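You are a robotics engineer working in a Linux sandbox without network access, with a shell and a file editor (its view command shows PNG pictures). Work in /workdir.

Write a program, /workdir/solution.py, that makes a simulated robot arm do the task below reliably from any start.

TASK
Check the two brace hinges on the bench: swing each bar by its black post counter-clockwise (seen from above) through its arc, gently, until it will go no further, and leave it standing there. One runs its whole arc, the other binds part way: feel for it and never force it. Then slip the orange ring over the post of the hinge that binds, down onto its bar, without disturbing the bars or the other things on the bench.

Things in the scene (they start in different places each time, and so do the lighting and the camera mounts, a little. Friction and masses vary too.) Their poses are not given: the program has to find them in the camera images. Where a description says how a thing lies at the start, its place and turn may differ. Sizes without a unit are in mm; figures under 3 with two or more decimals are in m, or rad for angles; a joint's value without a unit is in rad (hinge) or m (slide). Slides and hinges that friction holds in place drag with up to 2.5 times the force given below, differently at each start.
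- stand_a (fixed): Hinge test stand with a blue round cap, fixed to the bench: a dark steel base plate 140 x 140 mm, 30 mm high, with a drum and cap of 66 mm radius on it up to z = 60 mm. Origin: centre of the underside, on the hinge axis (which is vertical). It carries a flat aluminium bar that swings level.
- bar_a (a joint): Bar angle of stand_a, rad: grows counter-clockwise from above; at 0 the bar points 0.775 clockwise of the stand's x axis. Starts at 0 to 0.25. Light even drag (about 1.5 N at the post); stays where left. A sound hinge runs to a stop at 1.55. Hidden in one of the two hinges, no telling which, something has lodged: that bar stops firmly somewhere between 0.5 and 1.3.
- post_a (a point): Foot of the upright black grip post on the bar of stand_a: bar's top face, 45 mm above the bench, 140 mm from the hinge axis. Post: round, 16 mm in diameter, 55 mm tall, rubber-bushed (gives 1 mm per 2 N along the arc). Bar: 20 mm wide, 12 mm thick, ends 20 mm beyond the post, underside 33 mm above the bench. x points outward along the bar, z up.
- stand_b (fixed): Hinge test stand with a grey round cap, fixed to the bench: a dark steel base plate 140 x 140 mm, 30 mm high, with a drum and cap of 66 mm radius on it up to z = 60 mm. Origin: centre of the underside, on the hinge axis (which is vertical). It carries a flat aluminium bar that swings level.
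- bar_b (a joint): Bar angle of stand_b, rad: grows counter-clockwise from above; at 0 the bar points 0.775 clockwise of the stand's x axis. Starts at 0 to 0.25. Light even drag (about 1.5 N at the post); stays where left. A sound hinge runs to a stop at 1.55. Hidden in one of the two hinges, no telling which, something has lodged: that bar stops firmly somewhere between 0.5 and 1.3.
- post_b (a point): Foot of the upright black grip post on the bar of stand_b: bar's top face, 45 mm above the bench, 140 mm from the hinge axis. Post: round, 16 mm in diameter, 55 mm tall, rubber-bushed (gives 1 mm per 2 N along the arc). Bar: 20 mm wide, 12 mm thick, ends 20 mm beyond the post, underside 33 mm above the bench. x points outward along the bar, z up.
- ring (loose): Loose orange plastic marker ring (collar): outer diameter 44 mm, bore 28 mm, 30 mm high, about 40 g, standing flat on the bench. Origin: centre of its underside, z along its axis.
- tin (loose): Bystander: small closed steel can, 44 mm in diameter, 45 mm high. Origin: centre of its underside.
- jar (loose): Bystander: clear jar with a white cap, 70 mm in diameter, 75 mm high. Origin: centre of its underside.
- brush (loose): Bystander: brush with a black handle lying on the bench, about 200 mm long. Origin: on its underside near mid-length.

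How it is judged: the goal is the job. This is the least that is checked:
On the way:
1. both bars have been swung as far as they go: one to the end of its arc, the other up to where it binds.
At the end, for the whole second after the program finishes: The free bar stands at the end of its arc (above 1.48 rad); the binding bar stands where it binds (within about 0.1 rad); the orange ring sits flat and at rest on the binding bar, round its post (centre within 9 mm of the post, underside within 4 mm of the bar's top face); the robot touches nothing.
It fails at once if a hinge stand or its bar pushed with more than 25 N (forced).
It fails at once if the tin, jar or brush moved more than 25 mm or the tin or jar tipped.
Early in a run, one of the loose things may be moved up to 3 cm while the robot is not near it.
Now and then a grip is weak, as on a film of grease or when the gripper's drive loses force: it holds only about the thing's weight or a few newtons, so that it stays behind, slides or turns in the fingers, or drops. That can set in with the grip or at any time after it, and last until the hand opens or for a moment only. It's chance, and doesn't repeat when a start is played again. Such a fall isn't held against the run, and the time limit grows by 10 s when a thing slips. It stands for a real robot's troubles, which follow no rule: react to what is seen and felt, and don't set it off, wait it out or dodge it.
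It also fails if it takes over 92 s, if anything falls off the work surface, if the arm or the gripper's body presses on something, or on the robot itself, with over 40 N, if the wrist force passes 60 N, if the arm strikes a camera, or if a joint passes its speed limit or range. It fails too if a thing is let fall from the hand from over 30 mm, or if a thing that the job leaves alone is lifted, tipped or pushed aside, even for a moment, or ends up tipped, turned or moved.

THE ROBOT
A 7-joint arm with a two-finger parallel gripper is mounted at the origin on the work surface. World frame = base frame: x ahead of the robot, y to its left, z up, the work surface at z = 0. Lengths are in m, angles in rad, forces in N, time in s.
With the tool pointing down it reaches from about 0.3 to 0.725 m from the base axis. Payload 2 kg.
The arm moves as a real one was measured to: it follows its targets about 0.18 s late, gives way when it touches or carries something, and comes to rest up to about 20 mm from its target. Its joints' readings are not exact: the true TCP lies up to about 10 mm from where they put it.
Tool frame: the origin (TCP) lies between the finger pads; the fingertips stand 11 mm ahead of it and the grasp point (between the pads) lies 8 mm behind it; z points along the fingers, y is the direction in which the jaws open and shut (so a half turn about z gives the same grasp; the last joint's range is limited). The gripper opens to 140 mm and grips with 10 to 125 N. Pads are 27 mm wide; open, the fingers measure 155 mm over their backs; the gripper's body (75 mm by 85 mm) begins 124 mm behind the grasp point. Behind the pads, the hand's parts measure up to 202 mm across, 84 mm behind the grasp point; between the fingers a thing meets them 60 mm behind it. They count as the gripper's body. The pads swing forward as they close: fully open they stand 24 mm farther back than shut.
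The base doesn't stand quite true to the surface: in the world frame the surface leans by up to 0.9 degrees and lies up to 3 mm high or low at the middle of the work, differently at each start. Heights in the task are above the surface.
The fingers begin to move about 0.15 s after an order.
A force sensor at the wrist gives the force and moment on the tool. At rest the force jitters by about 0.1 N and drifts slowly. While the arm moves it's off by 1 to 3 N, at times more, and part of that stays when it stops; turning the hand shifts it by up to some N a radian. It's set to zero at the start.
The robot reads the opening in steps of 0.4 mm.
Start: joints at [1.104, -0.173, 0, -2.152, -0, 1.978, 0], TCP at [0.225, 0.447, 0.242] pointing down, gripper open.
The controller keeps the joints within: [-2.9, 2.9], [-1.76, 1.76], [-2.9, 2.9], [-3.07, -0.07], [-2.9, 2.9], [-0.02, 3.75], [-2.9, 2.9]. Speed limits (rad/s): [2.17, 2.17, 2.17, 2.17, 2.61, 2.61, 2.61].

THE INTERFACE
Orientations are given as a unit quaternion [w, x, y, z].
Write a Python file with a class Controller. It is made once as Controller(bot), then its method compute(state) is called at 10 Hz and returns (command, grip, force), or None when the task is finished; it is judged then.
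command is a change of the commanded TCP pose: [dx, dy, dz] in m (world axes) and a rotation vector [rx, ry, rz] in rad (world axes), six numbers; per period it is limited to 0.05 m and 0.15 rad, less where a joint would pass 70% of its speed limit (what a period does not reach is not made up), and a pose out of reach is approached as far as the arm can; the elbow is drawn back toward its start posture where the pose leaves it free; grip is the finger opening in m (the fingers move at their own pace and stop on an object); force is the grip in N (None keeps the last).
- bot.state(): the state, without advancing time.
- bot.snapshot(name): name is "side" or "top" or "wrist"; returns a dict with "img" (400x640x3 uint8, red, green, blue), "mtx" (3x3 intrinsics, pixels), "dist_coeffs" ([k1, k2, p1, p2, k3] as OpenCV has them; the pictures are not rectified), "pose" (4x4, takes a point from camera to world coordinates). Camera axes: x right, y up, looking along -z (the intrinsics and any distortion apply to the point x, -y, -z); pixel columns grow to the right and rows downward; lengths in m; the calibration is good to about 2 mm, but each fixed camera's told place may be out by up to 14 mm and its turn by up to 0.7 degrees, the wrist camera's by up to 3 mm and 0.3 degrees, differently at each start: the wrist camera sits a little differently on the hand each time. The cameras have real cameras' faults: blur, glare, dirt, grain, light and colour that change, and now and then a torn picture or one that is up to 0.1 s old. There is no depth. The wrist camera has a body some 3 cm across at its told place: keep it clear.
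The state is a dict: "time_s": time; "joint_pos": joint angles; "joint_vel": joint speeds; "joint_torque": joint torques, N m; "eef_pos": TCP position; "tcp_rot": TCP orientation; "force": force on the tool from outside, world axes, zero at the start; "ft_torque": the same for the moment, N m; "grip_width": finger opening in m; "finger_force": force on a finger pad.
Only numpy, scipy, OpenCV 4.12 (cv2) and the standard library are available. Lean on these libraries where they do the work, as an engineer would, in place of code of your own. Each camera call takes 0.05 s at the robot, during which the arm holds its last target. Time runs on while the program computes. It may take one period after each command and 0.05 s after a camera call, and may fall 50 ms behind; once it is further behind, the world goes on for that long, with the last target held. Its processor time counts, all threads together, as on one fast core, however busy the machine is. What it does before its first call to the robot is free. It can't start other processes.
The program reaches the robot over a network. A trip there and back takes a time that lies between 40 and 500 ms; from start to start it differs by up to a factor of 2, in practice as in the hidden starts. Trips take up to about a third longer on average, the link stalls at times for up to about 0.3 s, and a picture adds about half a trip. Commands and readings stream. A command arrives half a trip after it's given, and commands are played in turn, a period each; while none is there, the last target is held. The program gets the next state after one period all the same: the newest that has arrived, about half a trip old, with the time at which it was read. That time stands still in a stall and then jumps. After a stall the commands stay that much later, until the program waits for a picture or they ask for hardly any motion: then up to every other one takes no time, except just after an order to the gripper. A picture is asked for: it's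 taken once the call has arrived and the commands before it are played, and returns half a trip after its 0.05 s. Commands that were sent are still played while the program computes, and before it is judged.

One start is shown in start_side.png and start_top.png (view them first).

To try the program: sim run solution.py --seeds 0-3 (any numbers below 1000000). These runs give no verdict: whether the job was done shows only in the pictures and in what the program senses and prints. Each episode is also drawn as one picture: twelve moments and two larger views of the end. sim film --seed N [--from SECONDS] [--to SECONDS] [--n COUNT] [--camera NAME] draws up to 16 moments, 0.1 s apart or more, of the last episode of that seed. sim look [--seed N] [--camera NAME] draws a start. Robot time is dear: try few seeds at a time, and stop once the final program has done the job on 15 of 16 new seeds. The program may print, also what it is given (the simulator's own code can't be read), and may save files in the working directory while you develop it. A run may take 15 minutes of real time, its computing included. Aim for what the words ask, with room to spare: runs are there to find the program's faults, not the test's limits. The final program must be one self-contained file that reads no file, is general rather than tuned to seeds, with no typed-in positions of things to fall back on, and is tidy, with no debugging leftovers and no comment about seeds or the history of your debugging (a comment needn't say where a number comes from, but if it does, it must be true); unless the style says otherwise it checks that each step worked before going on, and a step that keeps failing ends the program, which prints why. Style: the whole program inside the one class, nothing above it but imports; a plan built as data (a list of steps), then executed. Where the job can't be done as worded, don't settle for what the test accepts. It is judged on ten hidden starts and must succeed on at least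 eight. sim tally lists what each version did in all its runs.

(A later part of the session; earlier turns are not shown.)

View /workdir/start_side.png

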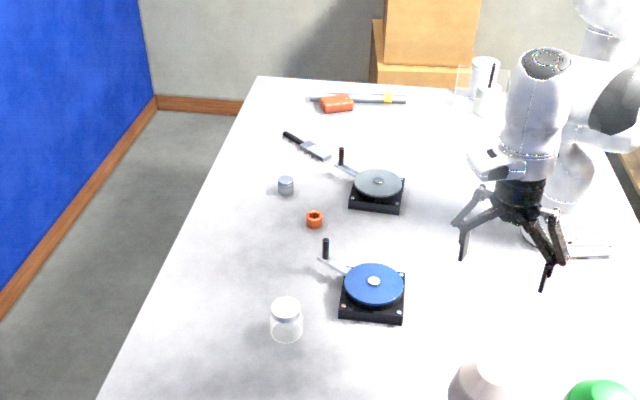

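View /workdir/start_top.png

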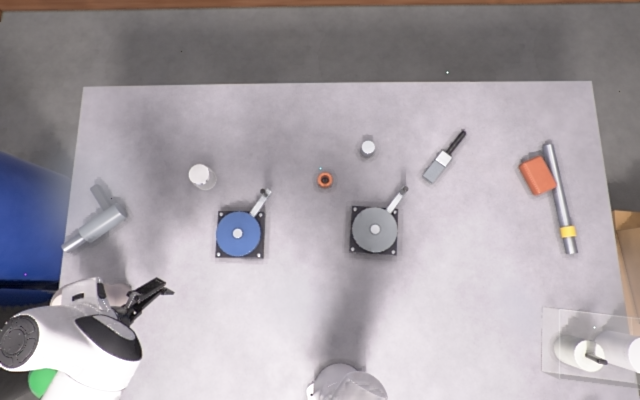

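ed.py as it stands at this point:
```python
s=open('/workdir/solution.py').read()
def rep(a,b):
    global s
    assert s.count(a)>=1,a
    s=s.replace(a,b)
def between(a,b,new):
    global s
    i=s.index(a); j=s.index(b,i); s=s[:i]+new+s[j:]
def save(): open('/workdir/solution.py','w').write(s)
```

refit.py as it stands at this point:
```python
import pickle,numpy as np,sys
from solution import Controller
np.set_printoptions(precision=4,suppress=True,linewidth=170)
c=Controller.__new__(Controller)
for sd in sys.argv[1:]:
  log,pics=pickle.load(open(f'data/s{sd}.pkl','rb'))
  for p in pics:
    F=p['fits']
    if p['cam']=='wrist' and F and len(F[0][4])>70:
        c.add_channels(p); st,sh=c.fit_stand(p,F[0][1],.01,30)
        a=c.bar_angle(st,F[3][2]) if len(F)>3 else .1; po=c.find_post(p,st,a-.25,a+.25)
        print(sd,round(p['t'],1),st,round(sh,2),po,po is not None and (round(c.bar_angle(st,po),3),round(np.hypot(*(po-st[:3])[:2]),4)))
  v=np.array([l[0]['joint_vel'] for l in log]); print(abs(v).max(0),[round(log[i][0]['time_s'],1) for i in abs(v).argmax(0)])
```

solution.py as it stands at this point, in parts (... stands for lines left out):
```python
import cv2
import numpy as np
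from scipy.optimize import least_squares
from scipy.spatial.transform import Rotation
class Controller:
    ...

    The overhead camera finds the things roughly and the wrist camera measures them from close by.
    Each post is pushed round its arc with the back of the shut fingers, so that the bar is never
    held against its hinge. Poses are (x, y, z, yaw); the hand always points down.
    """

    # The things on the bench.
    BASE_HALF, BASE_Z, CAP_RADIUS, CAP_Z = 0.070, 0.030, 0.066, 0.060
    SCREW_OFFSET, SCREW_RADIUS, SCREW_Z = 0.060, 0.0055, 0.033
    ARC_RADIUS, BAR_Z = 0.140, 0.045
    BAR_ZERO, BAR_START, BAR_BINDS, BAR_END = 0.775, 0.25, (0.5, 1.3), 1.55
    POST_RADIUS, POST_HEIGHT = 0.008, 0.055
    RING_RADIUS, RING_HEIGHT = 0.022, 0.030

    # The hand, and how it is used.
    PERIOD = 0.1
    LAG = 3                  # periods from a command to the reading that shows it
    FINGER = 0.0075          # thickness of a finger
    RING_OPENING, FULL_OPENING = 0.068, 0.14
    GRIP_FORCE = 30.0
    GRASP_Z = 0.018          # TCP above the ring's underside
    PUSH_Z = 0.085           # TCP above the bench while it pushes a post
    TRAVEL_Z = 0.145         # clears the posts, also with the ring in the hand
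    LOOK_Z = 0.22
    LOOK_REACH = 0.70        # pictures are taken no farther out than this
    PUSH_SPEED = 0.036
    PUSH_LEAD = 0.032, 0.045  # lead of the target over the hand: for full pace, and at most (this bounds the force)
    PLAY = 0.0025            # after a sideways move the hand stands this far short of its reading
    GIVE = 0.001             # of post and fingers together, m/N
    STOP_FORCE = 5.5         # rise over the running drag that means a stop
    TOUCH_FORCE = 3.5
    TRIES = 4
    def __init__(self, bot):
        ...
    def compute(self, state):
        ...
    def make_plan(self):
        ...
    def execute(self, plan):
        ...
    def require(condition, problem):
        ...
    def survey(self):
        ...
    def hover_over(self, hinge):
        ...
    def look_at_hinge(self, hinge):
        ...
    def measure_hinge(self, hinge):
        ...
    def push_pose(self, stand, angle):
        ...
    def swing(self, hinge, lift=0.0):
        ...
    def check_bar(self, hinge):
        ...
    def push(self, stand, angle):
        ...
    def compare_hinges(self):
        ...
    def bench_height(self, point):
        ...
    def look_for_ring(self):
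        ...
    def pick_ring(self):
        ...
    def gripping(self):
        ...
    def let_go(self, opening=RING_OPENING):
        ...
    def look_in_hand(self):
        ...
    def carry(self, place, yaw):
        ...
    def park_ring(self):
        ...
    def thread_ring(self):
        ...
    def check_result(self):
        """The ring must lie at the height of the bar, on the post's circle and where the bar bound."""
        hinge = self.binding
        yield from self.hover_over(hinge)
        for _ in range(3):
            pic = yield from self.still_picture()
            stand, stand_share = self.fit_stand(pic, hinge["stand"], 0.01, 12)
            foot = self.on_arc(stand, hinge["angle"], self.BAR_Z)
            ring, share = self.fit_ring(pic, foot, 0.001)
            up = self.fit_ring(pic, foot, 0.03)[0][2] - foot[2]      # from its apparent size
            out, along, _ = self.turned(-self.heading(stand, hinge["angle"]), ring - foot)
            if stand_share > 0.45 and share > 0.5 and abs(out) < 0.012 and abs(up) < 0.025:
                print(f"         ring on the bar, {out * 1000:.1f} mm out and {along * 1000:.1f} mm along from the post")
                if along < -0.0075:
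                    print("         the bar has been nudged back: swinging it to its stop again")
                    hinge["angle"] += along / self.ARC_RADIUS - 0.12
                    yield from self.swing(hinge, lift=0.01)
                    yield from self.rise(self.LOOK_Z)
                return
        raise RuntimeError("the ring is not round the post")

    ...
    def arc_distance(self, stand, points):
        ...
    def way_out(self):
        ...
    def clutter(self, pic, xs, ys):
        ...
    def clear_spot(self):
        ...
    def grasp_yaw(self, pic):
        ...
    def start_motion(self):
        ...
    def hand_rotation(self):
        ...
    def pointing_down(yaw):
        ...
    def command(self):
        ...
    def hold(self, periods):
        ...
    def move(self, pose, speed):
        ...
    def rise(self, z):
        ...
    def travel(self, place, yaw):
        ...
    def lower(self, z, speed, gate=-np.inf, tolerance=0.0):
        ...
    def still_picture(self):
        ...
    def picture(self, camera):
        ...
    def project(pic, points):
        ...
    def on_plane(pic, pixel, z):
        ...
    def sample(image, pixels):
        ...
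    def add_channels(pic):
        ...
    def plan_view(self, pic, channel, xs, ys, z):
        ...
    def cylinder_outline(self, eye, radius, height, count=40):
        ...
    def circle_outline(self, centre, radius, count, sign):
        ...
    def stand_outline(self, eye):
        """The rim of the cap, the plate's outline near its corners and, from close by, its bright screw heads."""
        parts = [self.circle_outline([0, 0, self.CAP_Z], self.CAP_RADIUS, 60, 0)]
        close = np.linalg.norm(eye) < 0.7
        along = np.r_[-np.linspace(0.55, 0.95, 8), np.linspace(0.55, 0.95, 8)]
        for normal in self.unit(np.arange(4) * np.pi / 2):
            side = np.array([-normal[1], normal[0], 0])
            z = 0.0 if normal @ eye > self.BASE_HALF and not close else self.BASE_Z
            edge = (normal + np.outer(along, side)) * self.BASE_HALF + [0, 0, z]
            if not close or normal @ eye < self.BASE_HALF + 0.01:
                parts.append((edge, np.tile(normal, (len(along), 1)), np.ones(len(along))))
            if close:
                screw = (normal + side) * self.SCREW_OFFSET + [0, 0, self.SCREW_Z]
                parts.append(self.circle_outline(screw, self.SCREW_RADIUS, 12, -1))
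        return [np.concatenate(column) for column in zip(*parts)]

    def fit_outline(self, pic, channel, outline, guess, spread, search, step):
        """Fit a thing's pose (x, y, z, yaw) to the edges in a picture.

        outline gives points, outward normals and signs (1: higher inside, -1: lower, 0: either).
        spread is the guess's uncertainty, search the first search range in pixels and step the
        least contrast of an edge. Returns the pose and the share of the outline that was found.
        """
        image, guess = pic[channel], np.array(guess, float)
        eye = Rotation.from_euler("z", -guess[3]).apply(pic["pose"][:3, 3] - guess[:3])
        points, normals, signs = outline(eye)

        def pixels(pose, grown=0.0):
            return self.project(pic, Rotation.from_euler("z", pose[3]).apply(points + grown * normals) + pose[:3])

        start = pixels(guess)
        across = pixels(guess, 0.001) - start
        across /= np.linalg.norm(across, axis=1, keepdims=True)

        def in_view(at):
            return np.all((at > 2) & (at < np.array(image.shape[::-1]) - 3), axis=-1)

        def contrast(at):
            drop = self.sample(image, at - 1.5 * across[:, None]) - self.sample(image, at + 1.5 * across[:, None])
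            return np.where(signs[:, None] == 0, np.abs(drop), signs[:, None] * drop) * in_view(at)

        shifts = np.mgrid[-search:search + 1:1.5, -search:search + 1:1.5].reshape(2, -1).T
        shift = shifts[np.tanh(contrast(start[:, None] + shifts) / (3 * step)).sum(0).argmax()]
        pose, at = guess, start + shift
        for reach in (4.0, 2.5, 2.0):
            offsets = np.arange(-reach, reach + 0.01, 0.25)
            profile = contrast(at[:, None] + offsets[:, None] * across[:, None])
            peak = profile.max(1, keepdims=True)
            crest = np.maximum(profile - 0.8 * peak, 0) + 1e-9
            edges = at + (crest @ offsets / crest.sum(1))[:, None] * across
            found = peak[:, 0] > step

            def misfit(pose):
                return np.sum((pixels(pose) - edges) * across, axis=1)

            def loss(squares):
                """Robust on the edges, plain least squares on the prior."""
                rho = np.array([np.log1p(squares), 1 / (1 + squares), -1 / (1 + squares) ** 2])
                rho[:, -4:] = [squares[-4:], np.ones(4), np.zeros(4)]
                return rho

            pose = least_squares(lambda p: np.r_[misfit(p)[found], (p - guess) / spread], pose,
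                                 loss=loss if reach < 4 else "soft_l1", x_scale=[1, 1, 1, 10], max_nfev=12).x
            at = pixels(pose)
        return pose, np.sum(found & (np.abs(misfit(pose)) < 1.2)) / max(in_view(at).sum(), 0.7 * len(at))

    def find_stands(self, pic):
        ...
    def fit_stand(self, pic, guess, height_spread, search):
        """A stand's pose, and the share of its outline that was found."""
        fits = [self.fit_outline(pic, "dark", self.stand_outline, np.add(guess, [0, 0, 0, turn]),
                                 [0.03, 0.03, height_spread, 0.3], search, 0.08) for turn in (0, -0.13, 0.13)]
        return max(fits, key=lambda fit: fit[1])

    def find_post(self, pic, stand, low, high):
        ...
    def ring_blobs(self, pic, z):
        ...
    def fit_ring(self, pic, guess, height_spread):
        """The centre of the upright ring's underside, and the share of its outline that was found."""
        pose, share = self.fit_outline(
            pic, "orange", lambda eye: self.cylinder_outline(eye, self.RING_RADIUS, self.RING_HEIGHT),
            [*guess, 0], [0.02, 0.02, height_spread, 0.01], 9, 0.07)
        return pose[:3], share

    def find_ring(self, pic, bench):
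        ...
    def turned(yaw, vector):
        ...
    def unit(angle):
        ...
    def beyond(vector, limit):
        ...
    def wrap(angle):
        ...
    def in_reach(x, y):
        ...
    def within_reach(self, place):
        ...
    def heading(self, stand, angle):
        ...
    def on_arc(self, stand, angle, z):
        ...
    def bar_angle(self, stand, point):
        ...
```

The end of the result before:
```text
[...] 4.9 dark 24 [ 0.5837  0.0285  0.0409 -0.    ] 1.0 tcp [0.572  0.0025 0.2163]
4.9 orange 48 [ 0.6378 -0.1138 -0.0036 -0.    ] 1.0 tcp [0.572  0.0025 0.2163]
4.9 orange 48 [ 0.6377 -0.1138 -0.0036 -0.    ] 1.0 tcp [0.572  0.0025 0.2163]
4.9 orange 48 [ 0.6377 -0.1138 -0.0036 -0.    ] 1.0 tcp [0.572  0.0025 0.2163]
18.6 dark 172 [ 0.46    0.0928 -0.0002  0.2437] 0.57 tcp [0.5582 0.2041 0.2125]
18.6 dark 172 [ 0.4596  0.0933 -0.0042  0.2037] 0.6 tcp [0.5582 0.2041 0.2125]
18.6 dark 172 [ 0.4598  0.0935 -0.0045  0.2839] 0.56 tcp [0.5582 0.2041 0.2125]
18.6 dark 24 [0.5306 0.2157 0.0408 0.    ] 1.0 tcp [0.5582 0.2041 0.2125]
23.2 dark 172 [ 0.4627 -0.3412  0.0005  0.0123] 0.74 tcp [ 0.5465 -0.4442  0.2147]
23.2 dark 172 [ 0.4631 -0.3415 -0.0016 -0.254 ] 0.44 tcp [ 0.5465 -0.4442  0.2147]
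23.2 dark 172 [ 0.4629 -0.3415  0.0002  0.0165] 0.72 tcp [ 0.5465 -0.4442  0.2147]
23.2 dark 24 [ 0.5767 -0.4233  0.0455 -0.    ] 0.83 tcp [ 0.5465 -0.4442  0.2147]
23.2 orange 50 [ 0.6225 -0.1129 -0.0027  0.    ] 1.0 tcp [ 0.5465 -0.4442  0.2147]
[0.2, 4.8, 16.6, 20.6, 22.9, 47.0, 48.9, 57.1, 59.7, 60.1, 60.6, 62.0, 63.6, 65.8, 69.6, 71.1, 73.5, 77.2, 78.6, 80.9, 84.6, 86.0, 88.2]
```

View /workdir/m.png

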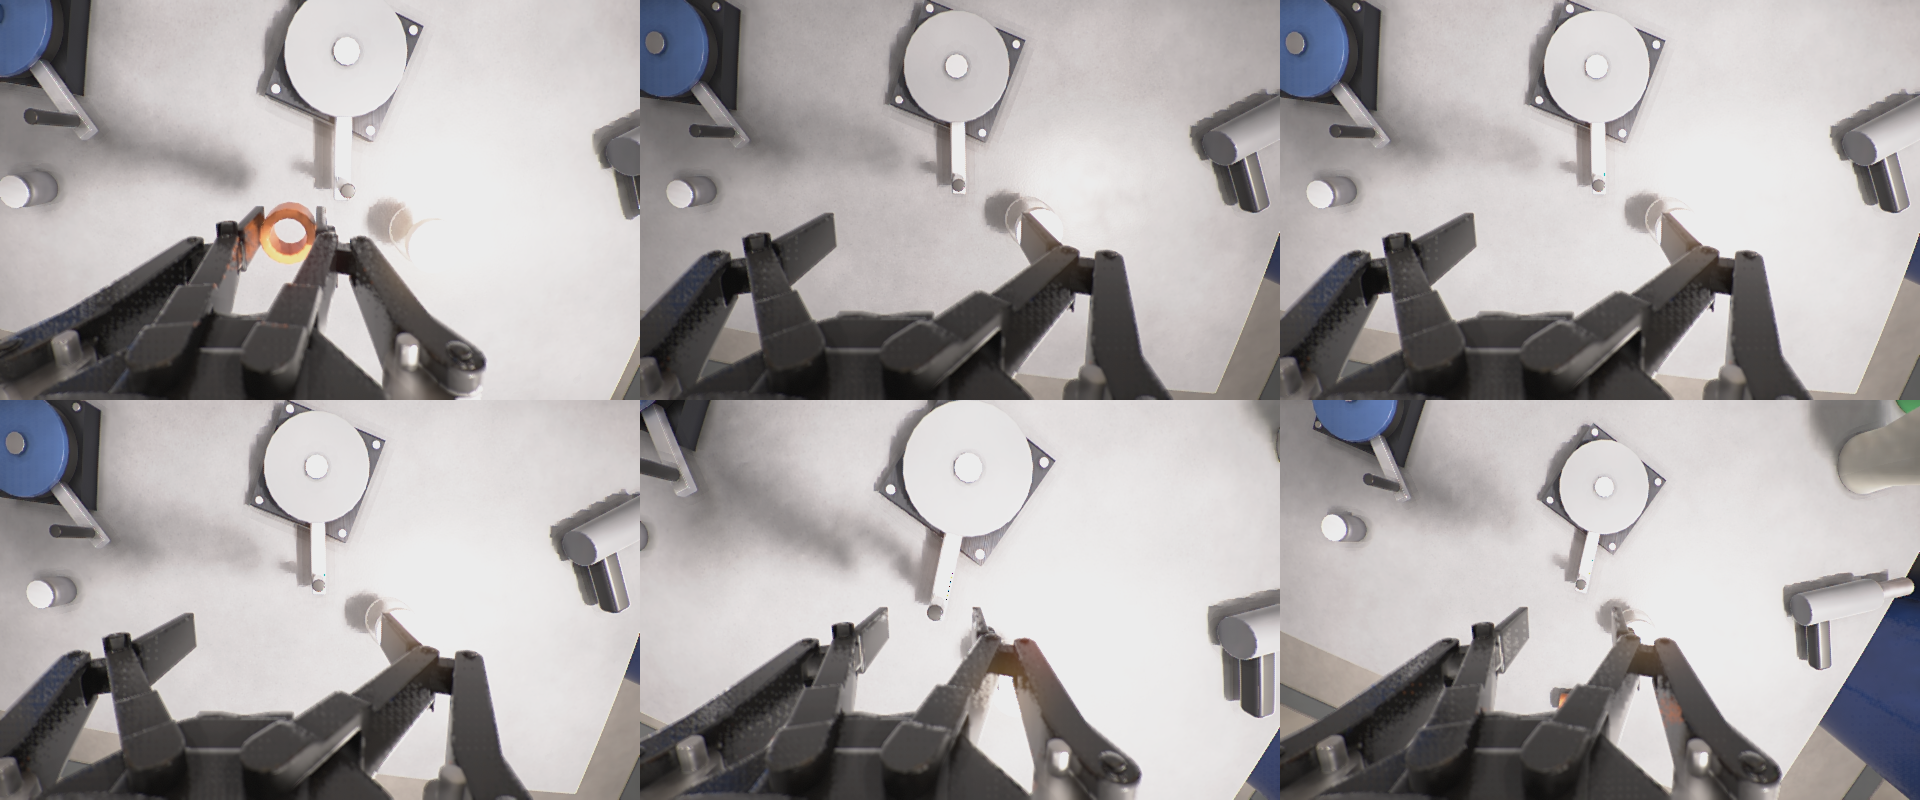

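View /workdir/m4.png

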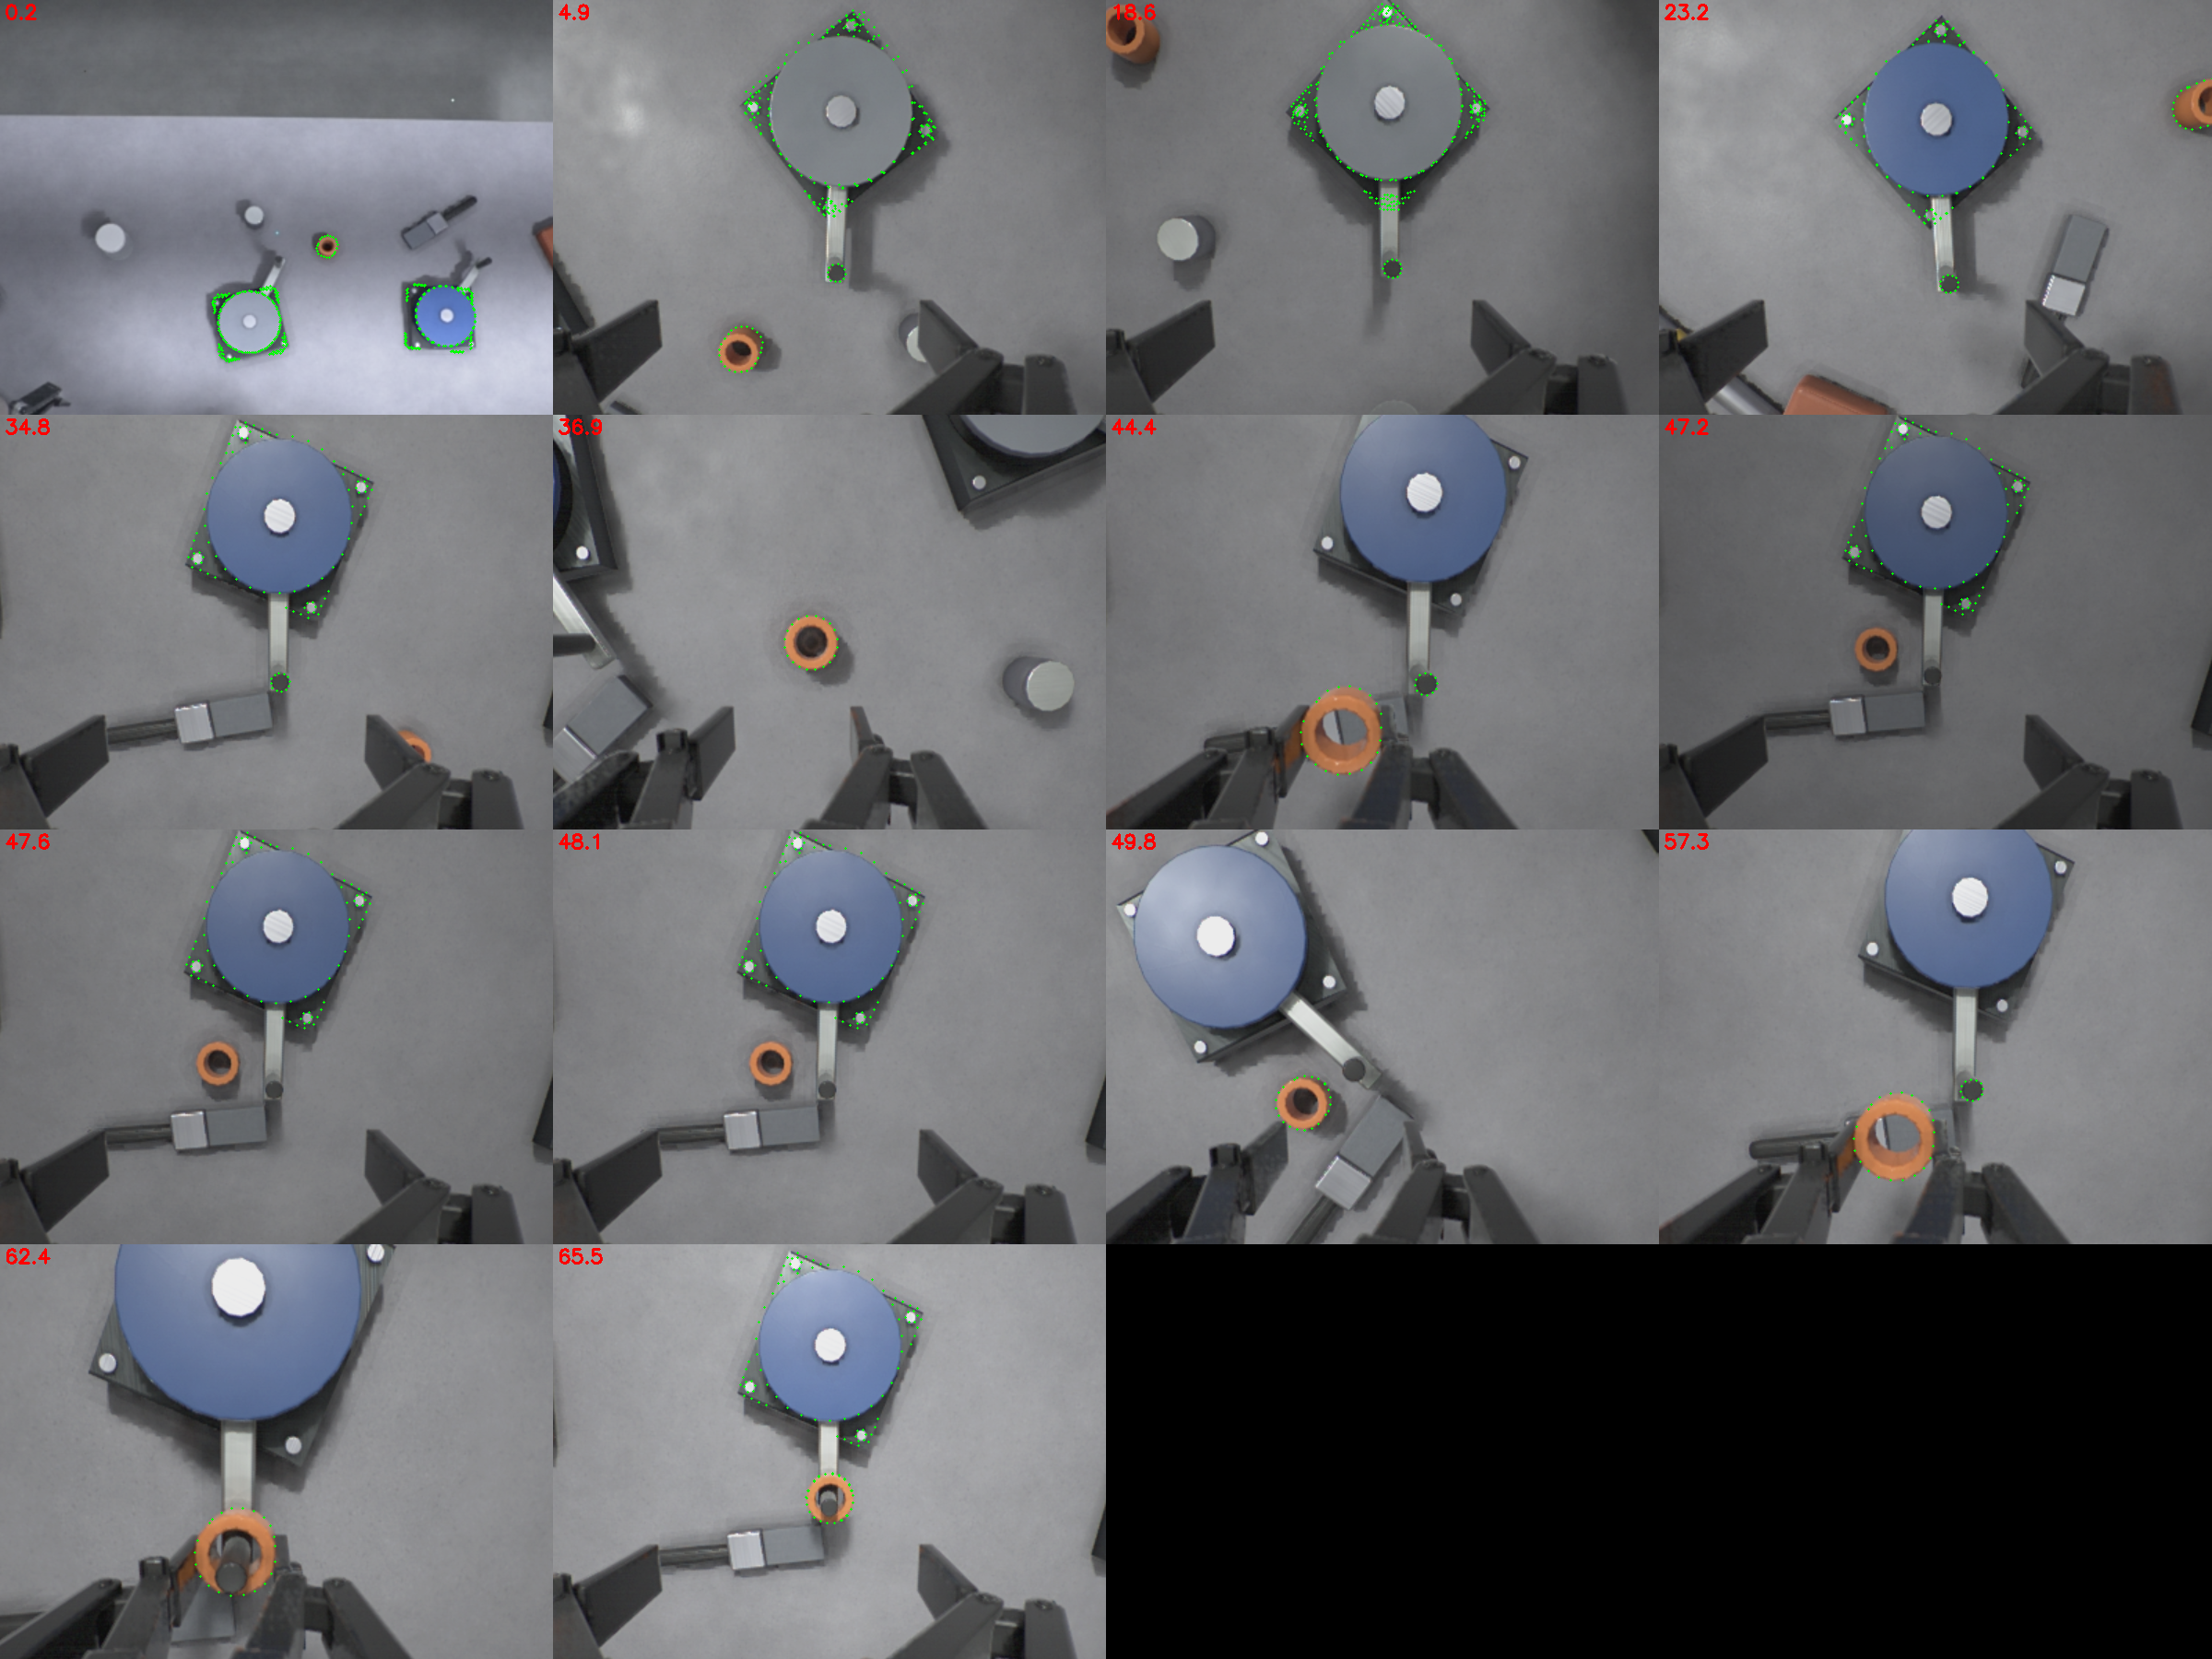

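```bash
cd /workdir; cat > yawtest.py <<'E'
import pickle,numpy as np,sys,time,importlib
np.set_printoptions(precision=3,suppress=True,linewidth=170)
src=open('solution.py').read()
D=[]
for sd in (0,3,4,5,7,8,9,10,11,13,20,21,22,23,24,25):
  log,pics=pickle.load(open(f'data/s{sd}.pkl','rb'))
  for p in pics:
    F=p['fits']
    if p['cam']=='wrist' and len(F)>3 and len(F[0][4])>100 and len(F[3][4])==24: D.append((sd,p))
def test(name,*reps):
    s=src
    for a,b in reps:
        assert a in s,a; s=s.replace(a,b)
    g={}; exec(s,g); c=g['Controller'](None); A=[];R=[];S=[];Y={};t=time.time()
    for sd,p in D:
        if 'dark' not in p: c.add_channels(p)
        st,sh=c.fit_stand(p,p['fits'][0][1],.01,30); a=c.bar_angle(st,p['fits'][3][2]); po=c.find_post(p,st,a-.25,a+.25)
        S.append(sh); Y.setdefault((sd,st[1]>0),[]).append(st)
        if po is None: print('no post',sd,p['t']); continue
        R.append(np.hypot(*(po-st[:3])[:2])); a=c.bar_angle(st,po)
        if a>1.4: A.append(a)
    d=np.array([v[1]-v[0] for v in Y.values()])
    print(name,'end',np.percentile(A,[0,50,100]),'r',np.percentile(R,[0,50,100]),'share',np.percentile(S,[0,10,50]),'dyaw',abs(d[:,3]).max().round(3),d[:,3].std().round(4),'dz',d[:,2].std().round(4),'t',round((time.time()-t)/len(D),3))
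test('base')
it=("(4.0, 2.5, 2.0)","(4.0, 3.0, 3.0, 2.5, 2.0)")
ys=("(0, -0.13, 0.13)","(0, -0.06, 0.06, -0.13, 0.13)")
test('iter',it); test('starts',ys); test('both',it,ys)
test('edges',("normal @ eye < self.BASE_HALF + 0.01","normal @ eye < self.BASE_HALF - 0.03"))
for r in ('0.065','0.0655'): test('cap'+r,("0.030, 0.066, 0.060",f"0.030, {r}, 0.060"))
for r in ('0.059, 0.0055, 0.033','0.061, 0.0055, 0.033','0.060, 0.005, 0.033','0.060, 0.006, 0.033','0.060, 0.0055, 0.031'): test(r,("0.060, 0.0055, 0.033",r))
E
python3 yawtest.py
```

```text
base end [1.537 1.562 1.617] r [0.138 0.14  0.141] share [0.546 0.635 0.753] dyaw 0.055 0.0113 dz 0.0021 t 0.093
iter end [1.543 1.562 1.58 ] r [0.138 0.14  0.141] share [0.546 0.638 0.756] dyaw 0.008 0.0039 dz 0.0022 t 0.112
starts end [1.537 1.562 1.578] r [0.138 0.14  0.141] share [0.577 0.638 0.753] dyaw 0.023 0.007 dz 0.0021 t 0.125
both end [1.543 1.562 1.58 ] r [0.138 0.14  0.141] share [0.553 0.638 0.756] dyaw 0.008 0.0037 dz 0.0022 t 0.16
edges end [1.527 1.561 1.619] r [0.138 0.14  0.142] share [0.628 0.678 0.774] dyaw 0.056 0.0145 dz 0.0021 t 0.072
cap0.065 end [1.551 1.561 1.579] r [0.137 0.139 0.14 ] share [0.599 0.699 0.82 ] dyaw 0.012 0.0038 dz 0.0018 t 0.083
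cap0.0655 end [1.55  1.561 1.579] r [0.138 0.139 0.141] share [0.589 0.666 0.798] dyaw 0.018 0.0049 dz 0.0019 t 0.087
0.059, 0.0055, 0.033 end [1.535 1.563 1.581] r [0.138 0.139 0.141] share [0.489 0.575 0.662] dyaw 0.026 0.0102 dz 0.0023 t 0.092
0.061, 0.0055, 0.033 end [1.54  1.56  1.611] r [0.139 0.141 0.142] share [0.531 0.64  0.765] dyaw 0.044 0.0098 dz 0.002 t 0.092
0.060, 0.005, 0.033 end [1.538 1.562 1.58 ] r [0.138 0.14  0.141] share [0.589 0.634 0.753] dyaw 0.019 0.0048 dz 0.0021 t 0.091
0.060, 0.006, 0.033 end [1.542 1.56  1.623] r [0.139 0.14  0.142] share [0.476 0.591 0.716] dyaw 0.061 0.0133 dz 0.0021 t 0.082
0.060, 0.0055, 0.031 end [1.535 1.563 1.581] r [0.138 0.14  0.141] share [0.532 0.619 0.718] dyaw 0.027 0.0093 dz 0.0022 t 0.079
```

```bash
cd /workdir; python3 - <<'E'
from ed import *
rep("(4.0, 2.5, 2.0)","(4.0, 3.0, 3.0, 2.5, 2.0)")
rep("0.060, 0.0055, 0.033","0.060, 0.005, 0.033")
rep("self.circle_outline([0, 0, self.CAP_Z], self.CAP_RADIUS, 60, 0)","self.circle_outline([0, 0, self.CAP_Z], self.CAP_RADIUS - self.BEVEL, 60, 0)")
rep("lambda eye: self.cylinder_outline(eye, self.RING_RADIUS, self.RING_HEIGHT)","lambda eye: self.cylinder_outline(eye, self.RING_RADIUS - self.BEVEL, self.RING_HEIGHT)")
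rep('''    RING_RADIUS, RING_HEIGHT = 0.022, 0.030
''','''    RING_RADIUS, RING_HEIGHT = 0.022, 0.030
    BEVEL = 0.0003           # round rims look this much smaller than they are
''')
rep('''                return
        raise RuntimeError("the ring is not round the post")''','''                return
            fallen = self.find_ring(pic, stand[2])
            if fallen is not None and np.linalg.norm((fallen - foot)[:2]) > 0.025:
                self.ring = fallen
                break
        raise RuntimeError("the ring is not round the post")''')
save()
E
sed -i '/^it=/,$d' yawtest.py; python3 yawtest.py; sed -n 1,470p solution.py; awk 'length>120' solution.py
```

```text
base end [1.552 1.561 1.579] r [0.138 0.14  0.141] share [0.56  0.655 0.786] dyaw 0.026 0.006 dz 0.0023 t 0.109
import cv2
import numpy as np
from scipy.optimize import least_squares
from scipy.spatial.transform import Rotation


class Controller:
    """Swings two hinges to their stops by feel, then marks the one that binds with the ring.

    The overhead camera finds the things roughly and the wrist camera measures them from close by.
    Each post is pushed round its arc with the back of the shut fingers, so that the bar is never
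    held against its hinge. Poses are (x, y, z, yaw); the hand always points down.
    """

    # The things on the bench.
    BASE_HALF, BASE_Z, CAP_RADIUS, CAP_Z = 0.070, 0.030, 0.066, 0.060
    SCREW_OFFSET, SCREW_RADIUS, SCREW_Z = 0.060, 0.005, 0.033
    ARC_RADIUS, BAR_Z = 0.140, 0.045
    BAR_ZERO, BAR_START, BAR_BINDS, BAR_END = 0.775, 0.25, (0.5, 1.3), 1.55
    POST_RADIUS, POST_HEIGHT = 0.008, 0.055
    RING_RADIUS, RING_HEIGHT = 0.022, 0.030
    BEVEL = 0.0003           # round rims look this much smaller than they are

    # The hand, and how it is used.
    PERIOD = 0.1
    LAG = 3                  # periods from a command to the reading that shows it
    FINGER = 0.0075          # thickness of a finger
    RING_OPENING, FULL_OPENING = 0.068, 0.14
    GRIP_FORCE = 30.0
    GRASP_Z = 0.018          # TCP above the ring's underside
    PUSH_Z = 0.085           # TCP above the bench while it pushes a post
    TRAVEL_Z = 0.145         # clears the posts, also with the ring in the hand
    LOOK_Z = 0.22
    LOOK_REACH = 0.70        # pictures are taken no farther out than this
    PUSH_SPEED = 0.036
    PUSH_LEAD = 0.032, 0.045  # lead of the target over the hand: for full pace, and at most (this bounds the force)
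    PLAY = 0.0025            # after a sideways move the hand stands this far short of its reading
    GIVE = 0.001             # of post and fingers together, m/N
    STOP_FORCE = 5.5         # rise over the running drag that means a stop
    TOUCH_FORCE = 3.5
    TRIES = 4

    def __init__(self, bot):
        self.bot = bot
        self.state = None
        self.hinges = [{}, {}]
        self.binding = None
        self.overhead = None
        self.ring = None         # where the ring was last seen
        self.held = None         # the ring's underside relative to the TCP, in the hand's level frame
        self.catches = 0         # times the ring has caught on the post; each shifts the aim a little
        self.opening = 0.0
        self.program = self.execute(self.make_plan())

    def compute(self, state):
        self.state = state
        return next(self.program, None)

    # -------------------------------------------------------------------- plan

    def make_plan(self):
        """The steps. One that fails sends the plan 'back' that many steps; 'when' makes one optional."""
        plan = [dict(name="survey the bench", do=self.survey)]
        for label, hinge in zip(("near", "far"), self.hinges):
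            in_arc = lambda hinge=hinge: self.arc_distance(hinge["stand"], self.ring) < 0.04
            plan += [
                dict(name=f"measure the {label} hinge", do=self.measure_hinge, args=[hinge]),
                dict(name=f"take the ring out of the {label} arc", do=self.pick_ring, when=in_arc),
                dict(name="put the ring aside", do=self.park_ring, when=lambda: self.held is not None, back=1),
                dict(name=f"swing the {label} bar", do=self.swing, args=[hinge], back=3),
                dict(name=f"check the {label} bar", do=self.check_bar, args=[hinge], back=4),
            ]
        return plan + [
            dict(name="tell which hinge binds", do=self.compare_hinges),
            dict(name="pick up the ring", do=self.pick_ring),
            dict(name="slip the ring over the post", do=self.thread_ring, back=1),
            dict(name="check the result", do=self.check_result, back=2),
        ]

    def execute(self, plan):
        """Run the steps, each a generator of commands that raises RuntimeError if its check fails."""
        self.start_motion()
        failures = [0] * len(plan)
        index = 0
        while index < len(plan):
            step = plan[index]
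            try:
                if "when" not in step or step["when"]():
                    print(f"{self.state['time_s']:5.1f} s  {step['name']}")
                    yield from step["do"](*step.get("args", []))
                index += 1
            except RuntimeError as problem:
                print(f"{self.state['time_s']:5.1f} s  failed: {problem}")
                yield from self.rise(self.TRAVEL_Z)
                failures[index] += 1
                if failures[index] >= self.TRIES:
                    print(f"Giving up: could not {step['name']}: {problem}")
                    return
                index -= step.get("back", 0)
        print(f"{self.state['time_s']:5.1f} s  done")

    @staticmethod
    def require(condition, problem):
        if not condition:
            raise RuntimeError(problem)

    # ------------------------------------------------------------- hinge steps

    def survey(self):
        """Find the stands and the ring in the overhead picture."""
        yield from self.hold(1)
        self.overhead = self.picture("top")
        stands = self.find_stands(self.overhead)
        self.require(len(stands) == 2, "the two stands are not both in view")
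        self.ring = self.overhead["ring"] = self.find_ring(self.overhead, 0.0)
        self.require(self.ring is not None, "the ring is not in view")
        stands.sort(key=lambda stand: np.linalg.norm(stand[:2] - self.goal[:2]))
        for hinge, stand in zip(self.hinges, stands):
            hinge.update(overhead=stand, stand=stand, angle=self.BAR_START / 2)

    def hover_over(self, hinge):
        """Go to where the wrist camera has the stand and its post in view, clear of the fingers."""
        heading = self.heading(hinge["stand"], hinge["angle"])
        place = self.on_arc(hinge["stand"], hinge["angle"], self.LOOK_Z) + self.turned(heading, [0.01, -0.02, 0])
        yield from self.rise(self.TRAVEL_Z - 0.02)
        self.opening = self.FULL_OPENING
        yield from self.travel(self.within_reach(place), heading)

    def look_at_hinge(self, hinge):
        """Measure a stand and its post, the bar being roughly at the angle on record."""
        angle = hinge["angle"]
        yield from self.hover_over(hinge)
        for _ in range(3):
            pic = yield from self.still_picture()
            stand, share = self.fit_stand(pic, hinge["stand"], 0.01, 30)
            post = self.find_post(pic, stand, angle - 0.25, angle + 0.25) if share > 0.45 else None
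            if post is not None:
                hinge.update(stand=stand, post=post, angle=self.bar_angle(stand, post))
                return pic
        raise RuntimeError("the wrist camera does not find the stand and its post")

    def measure_hinge(self, hinge):
        """Measure a hinge before it is swung, and the ring too if that is in the picture."""
        pic = yield from self.look_at_hinge(hinge)
        seen = self.find_ring(pic, hinge["stand"][2])
        if seen is not None and np.linalg.norm(seen - self.ring) < 0.1:
            self.ring = seen
        elif self.ring is self.overhead["ring"]:      # the overhead camera errs alike for ring and stand
            self.ring = self.ring + (hinge["stand"] - hinge["overhead"])[:3]

    def push_pose(self, stand, angle):
        """The hand's pose with the back of its shut fingers against the post at a bar angle."""
        heading = self.heading(stand, angle)
        behind = self.turned(heading, [0, -self.POST_RADIUS - self.FINGER, 0])
        return np.r_[self.on_arc(stand, angle, self.PUSH_Z) + behind, heading]

    def swing(self, hinge, lift=0.0):
        """Push the post round until it will go no further, and back off."""
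        stand, angle = hinge["stand"] + [0, 0, lift, 0], hinge["angle"] - 0.12
        self.opening = 0.0
        start = self.push_pose(stand, angle)
        post_top = stand[2] + self.BAR_Z + self.POST_HEIGHT
        yield from self.travel([*start[:2], post_top + 0.045], start[3])
        touched = yield from self.lower(start[2], 0.05, post_top + 0.015, 0.004)
        self.require(not touched, "the fingers met something on the way down")
        felt = yield from self.push(stand, angle)
        hinge["angle"] = min(felt, self.BAR_END)
        yield from self.move(self.push_pose(stand, felt - 0.1), 0.08)
        yield from self.hold(2)
        self.require(felt < self.BAR_END + 0.15, "no stop was felt")

    def check_bar(self, hinge):
        """The bar must be seen standing where its stop was felt."""
        felt = hinge["angle"]
        yield from self.look_at_hinge(hinge)
        print(f"         stop felt at {felt:.2f} rad, bar seen at {hinge['angle']:.2f} rad")
        self.require(abs(hinge["angle"] - felt) < 0.12, "the bar does not stand where the stop was felt")
        self.require(hinge["angle"] > self.BAR_BINDS[0] - 0.07, "the bar stopped too early")

    def push(self, stand, angle):
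        """Follow the arc from a bar angle until the resistance rises over the drag; returns the angle there."""
        behind = np.arctan2(self.POST_RADIUS + self.FINGER, self.ARC_RADIUS)
        rest = mean = self.state["force"]
        trace, over = [], 0
        while True:
            hand, force = self.state["eef_pos"], self.state["force"]
            reached = self.bar_angle(stand, hand) + behind
            tangent = self.unit(self.heading(stand, reached) + np.pi / 2)
            resistance = tangent @ (rest - force)
            trace.append((reached, resistance))
            excess = resistance - np.median([f for a, f in trace if 0.1 < reached - a < 0.35] or [0.0])
            if reached < self.BAR_BINDS[0] - 0.07:
                excess /= 2      # the drag itself sets in here
            over = over + 1 if excess > self.STOP_FORCE else 0
            stalled = len(trace) > 25 and reached - trace[-25][0] < 0.02
            if over >= 2 or stalled or reached > self.BAR_END + 0.25:
                return reached - max(excess + 2.0, 0.0) * self.GIVE / self.ARC_RADIUS
            lead = tangent @ (self.goal[:3] + self.trim - hand)
            pace = np.clip(1.4 - 1.4 * excess / self.STOP_FORCE, 0.3, 1.0 if lead < self.PUSH_LEAD[0] else 0.3)
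            if lead < self.PUSH_LEAD[1] and not over:
                angle += pace * self.PUSH_SPEED * self.PERIOD / self.ARC_RADIUS
            self.goal = self.push_pose(stand, angle)
            # The post clings to the finger: across the arc, yield to it and correct only gross errors.
            across = np.eye(3) - np.outer(tangent, tangent)
            mean = mean + 0.06 * (force - mean)
            self.trim += 0.1 * self.beyond(across @ (self.push_pose(stand, reached)[:3] - hand), 0.0035)
            self.trim += 0.0004 * self.beyond(across @ (force - mean), 2.0)
            yield self.command()

    def compare_hinges(self):
        """Exactly one bar must stand at the end of its arc; the other one binds."""
        self.binding, free = sorted(self.hinges, key=lambda hinge: hinge["angle"])
        if free["angle"] < self.BAR_END - 0.08:
            for hinge in free, self.binding:
                yield from self.swing(hinge)
                yield from self.check_bar(hinge)
            self.binding, free = sorted(self.hinges, key=lambda hinge: hinge["angle"])
        self.require(free["angle"] > self.BAR_END - 0.08, "neither bar runs its whole arc")
        self.require(self.binding["angle"] < self.BAR_BINDS[1] + 0.1, "neither bar binds")

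    # -------------------------------------------------------------- ring steps

    def bench_height(self, point):
        """Height of the bench at a point, from the stands that have been measured."""
        stands = np.array([hinge["stand"] for hinge in self.hinges if "post" in hinge])
        return np.average(stands[:, 2], weights=1 / np.sum((stands[:, :2] - point[:2]) ** 2, axis=1))

    def look_for_ring(self):
        """Find the ring with the wrist camera: where it was last seen, then from higher up, then from overhead."""
        height = self.TRAVEL_Z
        for _ in range(4):
            bench, yaw = self.bench_height(self.ring), np.arctan2(self.ring[1], self.ring[0])
            over = np.r_[self.ring[:2], self.ring[2] + height]
            yield from self.travel(self.within_reach(over + 0.05 * self.unit(yaw)), yaw)
            pic = yield from self.still_picture()
            seen = self.find_ring(pic, bench)
            if seen is not None:
                close = np.linalg.norm(seen - self.ring) < 0.08 and height == self.TRAVEL_Z
                self.ring, height = seen, self.TRAVEL_Z
                if close:
                    return pic
            elif height == self.TRAVEL_Z:
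                height = 0.28
            else:
                yield from self.travel(self.home[:3], self.home[3])
                yield from self.hold(self.LAG)
                seen = self.find_ring(self.picture("top"), 0.0)
                self.require(seen is not None, "the ring is nowhere to be seen standing upright")
                self.ring, height = seen, self.TRAVEL_Z
        raise RuntimeError("the ring cannot be measured from close by")

    def pick_ring(self):
        """Grasp the ring across its outside and lift it."""
        if self.held is not None and self.gripping():
            if (yield from self.look_in_hand()) is not None:
                return
            yield from self.park_ring()
        self.held, self.opening = None, self.RING_OPENING
        pic = yield from self.look_for_ring()
        yaw, z = self.grasp_yaw(pic), self.ring[2]
        yield from self.travel(self.ring + [0, 0, self.TRAVEL_Z - 0.015], yaw)
        yield from self.move([*self.ring[:2], z + 0.095, yaw], 0.12)
        if (yield from self.lower(z + self.GRASP_Z, 0.05, z + 0.05, 0.003)):
            self.require(self.goal[2] < z + self.GRASP_Z + 0.008, "a finger landed on something")
            yield from self.move(self.goal + [0, 0, 0.005, 0], 0.05)
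        self.opening = 0.0
        yield from self.hold(self.LAG + 4)
        if self.gripping():
            yield from self.move(self.goal + [*self.way_out(), 0], 0.05)
        if not self.gripping() or self.state["finger_force"] < self.GRIP_FORCE / 3:
            yield from self.let_go()
            raise RuntimeError("the fingers have no firm hold on the ring")
        self.held = np.array([0, 0, -self.GRASP_Z])
        yield from self.move(self.goal + [0, 0, 0.02, 0], 0.08)
        yield from self.rise(z + self.TRAVEL_Z)
        yield from self.hold(self.LAG)
        self.require(self.gripping(), "the ring slipped out of the fingers")

    def gripping(self):
        return abs(self.state["grip_width"] - 2 * self.RING_RADIUS) < 0.005

    def let_go(self, opening=RING_OPENING):
        self.held, self.opening = None, opening
        yield from self.hold(self.LAG + 3)

    def look_in_hand(self):
        """Measure the held ring; returns the picture, or None if the ring is not upright between the pads."""
        for _ in range(2):
            pic = yield from self.still_picture()
            if not self.gripping():
                break
            tcp, yaw = pic["tcp"], self.goal[3]
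            ring, share = self.fit_ring(pic, tcp + self.turned(yaw, self.held), 0.006)
            if share > 0.6:
                self.held = self.turned(-yaw, ring - tcp)
                return pic
        return None

    def carry(self, place, yaw):
        """Travel with the ring, noting where it was last held in case it drops."""
        for command in self.travel(place, yaw):
            self.require(self.gripping(), "the ring has dropped")
            self.ring = np.r_[self.state["eef_pos"][:2], self.ring[2]]
            yield command

    def park_ring(self):
        """Stand the held ring on a clear patch of bench, out of both arcs."""
        spot = self.clear_spot()
        yield from self.carry(spot + [0, 0, self.TRAVEL_Z], self.goal[3])
        yield from self.move([*spot[:2], spot[2] - self.held[2] + 0.02, self.goal[3]], 0.15)
        yield from self.lower(spot[2] + 0.008, 0.03)
        yield from self.let_go()
        self.ring = spot
        yield from self.rise(spot[2] + self.TRAVEL_Z)

    def thread_ring(self):
        """Measure post and ring in one picture, so that the camera's own error cancels, and lower the ring."""
        hinge = self.binding
        stand, angle = hinge["stand"], hinge["angle"]
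        yaw = self.heading(stand, angle)
        hover = hinge["post"] + [0, 0, self.POST_HEIGHT + 0.05]
        yield from self.carry(hover - self.turned(yaw, self.held - [0.015, -0.05, 0]), yaw)
        pic = yield from self.look_in_hand()
        self.require(pic is not None, "the ring does not sit upright in the hand")
        post = self.find_post(pic, stand, angle - 0.15, angle + 0.15)
        self.require(post is not None, "the post is not to be seen")
        aim = [(0.0, 0.0025, -0.0025)[self.catches % 3], self.PLAY, 0]
        seated = post + self.turned(yaw, aim - self.held)
        entry = seated[2] + self.POST_HEIGHT
        yield from self.move([*seated[:2], entry + 0.035, yaw], 0.08)
        self.ring = np.r_[post[:2], stand[2]]
        yield from self.lower(seated[2] - 0.01, 0.03, entry + 0.003, 0.002)
        if self.gripping():
            caught = self.goal[2] > seated[2] + 0.012
            self.catches += caught
            self.require(not caught, "the ring caught on the post")
            pic = yield from self.look_in_hand()
            self.require(pic is None or pic["tcp"][2] + self.held[2] < post[2] + 0.012, "the ring slid up in the fingers")
        yield from self.let_go(self.RING_OPENING + 0.012)
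        yield from self.rise(stand[2] + self.TRAVEL_Z)

    def check_result(self):
        """The ring must lie at the height of the bar, on the post's circle and where the bar bound."""
        hinge = self.binding
        yield from self.hover_over(hinge)
        for _ in range(3):
            pic = yield from self.still_picture()
            stand, stand_share = self.fit_stand(pic, hinge["stand"], 0.01, 12)
            foot = self.on_arc(stand, hinge["angle"], self.BAR_Z)
            ring, share = self.fit_ring(pic, foot, 0.001)
            up = self.fit_ring(pic, foot, 0.03)[0][2] - foot[2]      # from its apparent size
            out, along, _ = self.turned(-self.heading(stand, hinge["angle"]), ring - foot)
            if stand_share > 0.45 and share > 0.5 and abs(out) < 0.012 and abs(up) < 0.025:
                print(f"         ring on the bar, {out * 1000:.1f} mm out and {along * 1000:.1f} mm along from the post")
                if along < -0.0075:
                    print("         the bar has been nudged back: swinging it to its stop again")
                    hinge["angle"] += along / self.ARC_RADIUS - 0.12
                    yield from self.swing(hinge, lift=0.01)
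                    yield from self.rise(self.LOOK_Z)
                return
            fallen = self.find_ring(pic, stand[2])
            if fallen is not None and np.linalg.norm((fallen - foot)[:2]) > 0.025:
                self.ring = fallen
                break
        raise RuntimeError("the ring is not round the post")

    # --------------------------------------------------------------- clearance

    def arc_distance(self, stand, points):
        """Distance of points from all the places where a stand's bar may come to rest."""
        angles, radii = np.meshgrid(np.linspace(self.BAR_BINDS[0], self.BAR_END, 16), np.linspace(0.06, 0.15, 7))
        bars = stand[:2] + radii.reshape(-1, 1) * self.unit(self.heading(stand, angles.ravel()))[:, :2]
        return np.linalg.norm(points[..., None, :2] - bars, axis=-1).min(-1)

    def way_out(self):
        """The sideways shift that takes the ring out from under any bar, so that it can be lifted."""
        bars = np.array([hinge["stand"][:3] + radius * self.unit(self.heading(hinge["stand"], hinge["angle"]))
                         for hinge in self.hinges for radius in np.arange(0.08, 0.152, 0.005)])
        away = min((self.ring - bars) * [1, 1, 0], key=np.linalg.norm)
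        distance = np.linalg.norm(away)
        return away * max(0.042 / (distance + 1e-6) - 1, 0.0)

    def clutter(self, pic, xs, ys):
        """How much there is to be seen on the bench, on a level grid: the strength of the edges."""
        view = cv2.GaussianBlur(self.plan_view(pic, "dark", xs, ys, self.ring[2] + 0.02), (0, 0), 1.0)
        return np.hypot(*np.gradient(view))

    def clear_spot(self):
        """The nearest patch of bare bench with room for the hand, in the overhead picture."""
        cell = 0.004
        xs, ys = self.ring[0] + np.arange(-0.3, 0.3, cell), self.ring[1] + np.arange(-0.3, 0.3, cell)
        grid = np.stack(np.meshgrid(xs, ys, indexing="ij"), -1)
        shift = np.mean([hinge["overhead"] - hinge["stand"] for hinge in self.hinges if "post" in hinge], axis=0)
        edges = self.clutter(self.overhead, xs + shift[0], ys + shift[1])
        cost = cv2.dilate(edges, cv2.getStructuringElement(cv2.MORPH_ELLIPSE, (43, 43)))
        cost = cost + 0.1 * np.linalg.norm(grid - self.ring[:2], axis=-1)
        cost += abs(np.linalg.norm(grid, axis=-1) - 0.5) > 0.14
        for hinge in self.hinges:
            cost[::2, ::2] += self.arc_distance(hinge["stand"], grid[::2, ::2]) < 0.075
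        coarse = cost[::2, ::2]
        spot = grid[::2, ::2][np.unravel_index(coarse.argmin(), coarse.shape)]
        return np.r_[spot, self.bench_height(spot)]

    def grasp_yaw(self, pic):
        """The turn of the hand that keeps it farthest from the hinges and from whatever else is near the ring."""
        obstacles = []       # x, y, radius, and the hand's half sizes at that obstacle's height
        for hinge in self.hinges:
            stand, radial = hinge["stand"], self.unit(self.heading(hinge["stand"], hinge["angle"]))
            corners = [self.turned(stand[3], [a, b, 0]) for a in (-0.06, 0, 0.06) for b in (-0.06, 0, 0.06)]
            obstacles += [[*(stand[:3] + corner)[:2], 0.014, 0.014, 0.043] for corner in corners]
            obstacles += [[*stand[:2], self.CAP_RADIUS, 0.014, 0.06]]
            obstacles += [[*(stand[:3] + r * radial)[:2], 0.012, 0.014, 0.046] for r in np.arange(0.07, 0.16, 0.01)]
            obstacles += [[*self.on_arc(stand, hinge["angle"], 0)[:2], self.POST_RADIUS, 0.02, 0.09]]
        obstacles = np.array(obstacles)
        span = np.arange(-0.08, 0.081, 0.002)
        edges = self.clutter(pic, self.ring[0] + span, self.ring[1] + span)
        x, y = np.meshgrid(span, span, indexing="ij")
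        turns, scores = np.linspace(-np.pi / 2, np.pi / 2, 25), []
        for turn in turns:
            cos, sin = np.cos(self.goal[3] + turn), np.sin(self.goal[3] + turn)
            local = abs((obstacles[:, :2] - self.ring[:2]) @ [[cos, -sin], [sin, cos]])
            room = np.min(np.linalg.norm(np.maximum(local - obstacles[:, 3:], 0), axis=1) - obstacles[:, 2])
            under = (abs(x * cos + y * sin) < 0.022) & (abs(abs(y * cos - x * sin) - 0.052) < 0.018)
            scores.append(min(room, 0.02) - 0.3 * edges[under].mean() - 0.001 * abs(turn))
        return self.goal[3] + turns[np.argmax(scores)]

    # ------------------------------------------------------------------ motion

    def start_motion(self):
        """The goal is where the hand should be; the trim is added to it to make up for the arm's sag and friction."""
        self.sent = self.state["eef_pos"].copy(), self.hand_rotation()
        x_axis = self.sent[1].apply([1, 0, 0])
        self.goal = np.r_[self.sent[0], np.arctan2(x_axis[1], x_axis[0])]
        self.home = self.goal.copy()
        self.trim = np.zeros(3)

    def hand_rotation(self):
        return Rotation.from_quat(self.state["tcp_rot"], scalar_first=True)

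    @staticmethod
    def pointing_down(yaw):
        return Rotation.from_euler("xz", [np.pi, yaw])

    def command(self):
        """One period's command: from the pose last sent to the trimmed goal."""
        self.trim = np.clip(self.trim, -0.02, 0.02)
        position, rotation = self.goal[:3] + self.trim, self.pointing_down(self.goal[3])
        step = np.r_[position - self.sent[0], (rotation * self.sent[1].inv()).as_rotvec()]
        self.sent = position, rotation
        return step, self.opening, self.GRIP_FORCE

    def hold(self, periods):
        for _ in range(periods):
            yield self.command()

    def move(self, pose, speed):
        """A smooth straight move at a mean speed."""
        start, change = self.goal, np.asarray(pose) - self.goal
        distance = np.linalg.norm(change[:3])
        wrist_turn = change[3] - np.arctan2(pose[1], pose[0]) + np.arctan2(start[1], start[0])
        seconds = max(distance / speed, max(abs(change[3]), abs(wrist_turn)) / 0.9, 2.5 * np.sqrt(distance))
        for share in np.linspace(0, 1, int(np.ceil(seconds / self.PERIOD)) + 1)[1:]:
            self.goal = start + change * share ** 2 * (3 - 2 * share)
            yield self.command()

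    def rise(self, z):
        if self.goal[2] < z:
            yield from self.move([*self.goal[:2], z, self.goal[3]], 0.15)

    def travel(self, place, yaw):
            self.require(pic is None or pic["tcp"][2] + self.held[2] < post[2] + 0.012, "the ring slid up in the fingers")
                print(f"         ring on the bar, {out * 1000:.1f} mm out and {along * 1000:.1f} mm along from the post")
        pose, share = self.fit_outline(pic, "dark", lambda eye: outline, [*foot, 0], [0.01, 0.01, 0.0005, 0.01], 3, 0.08)
```

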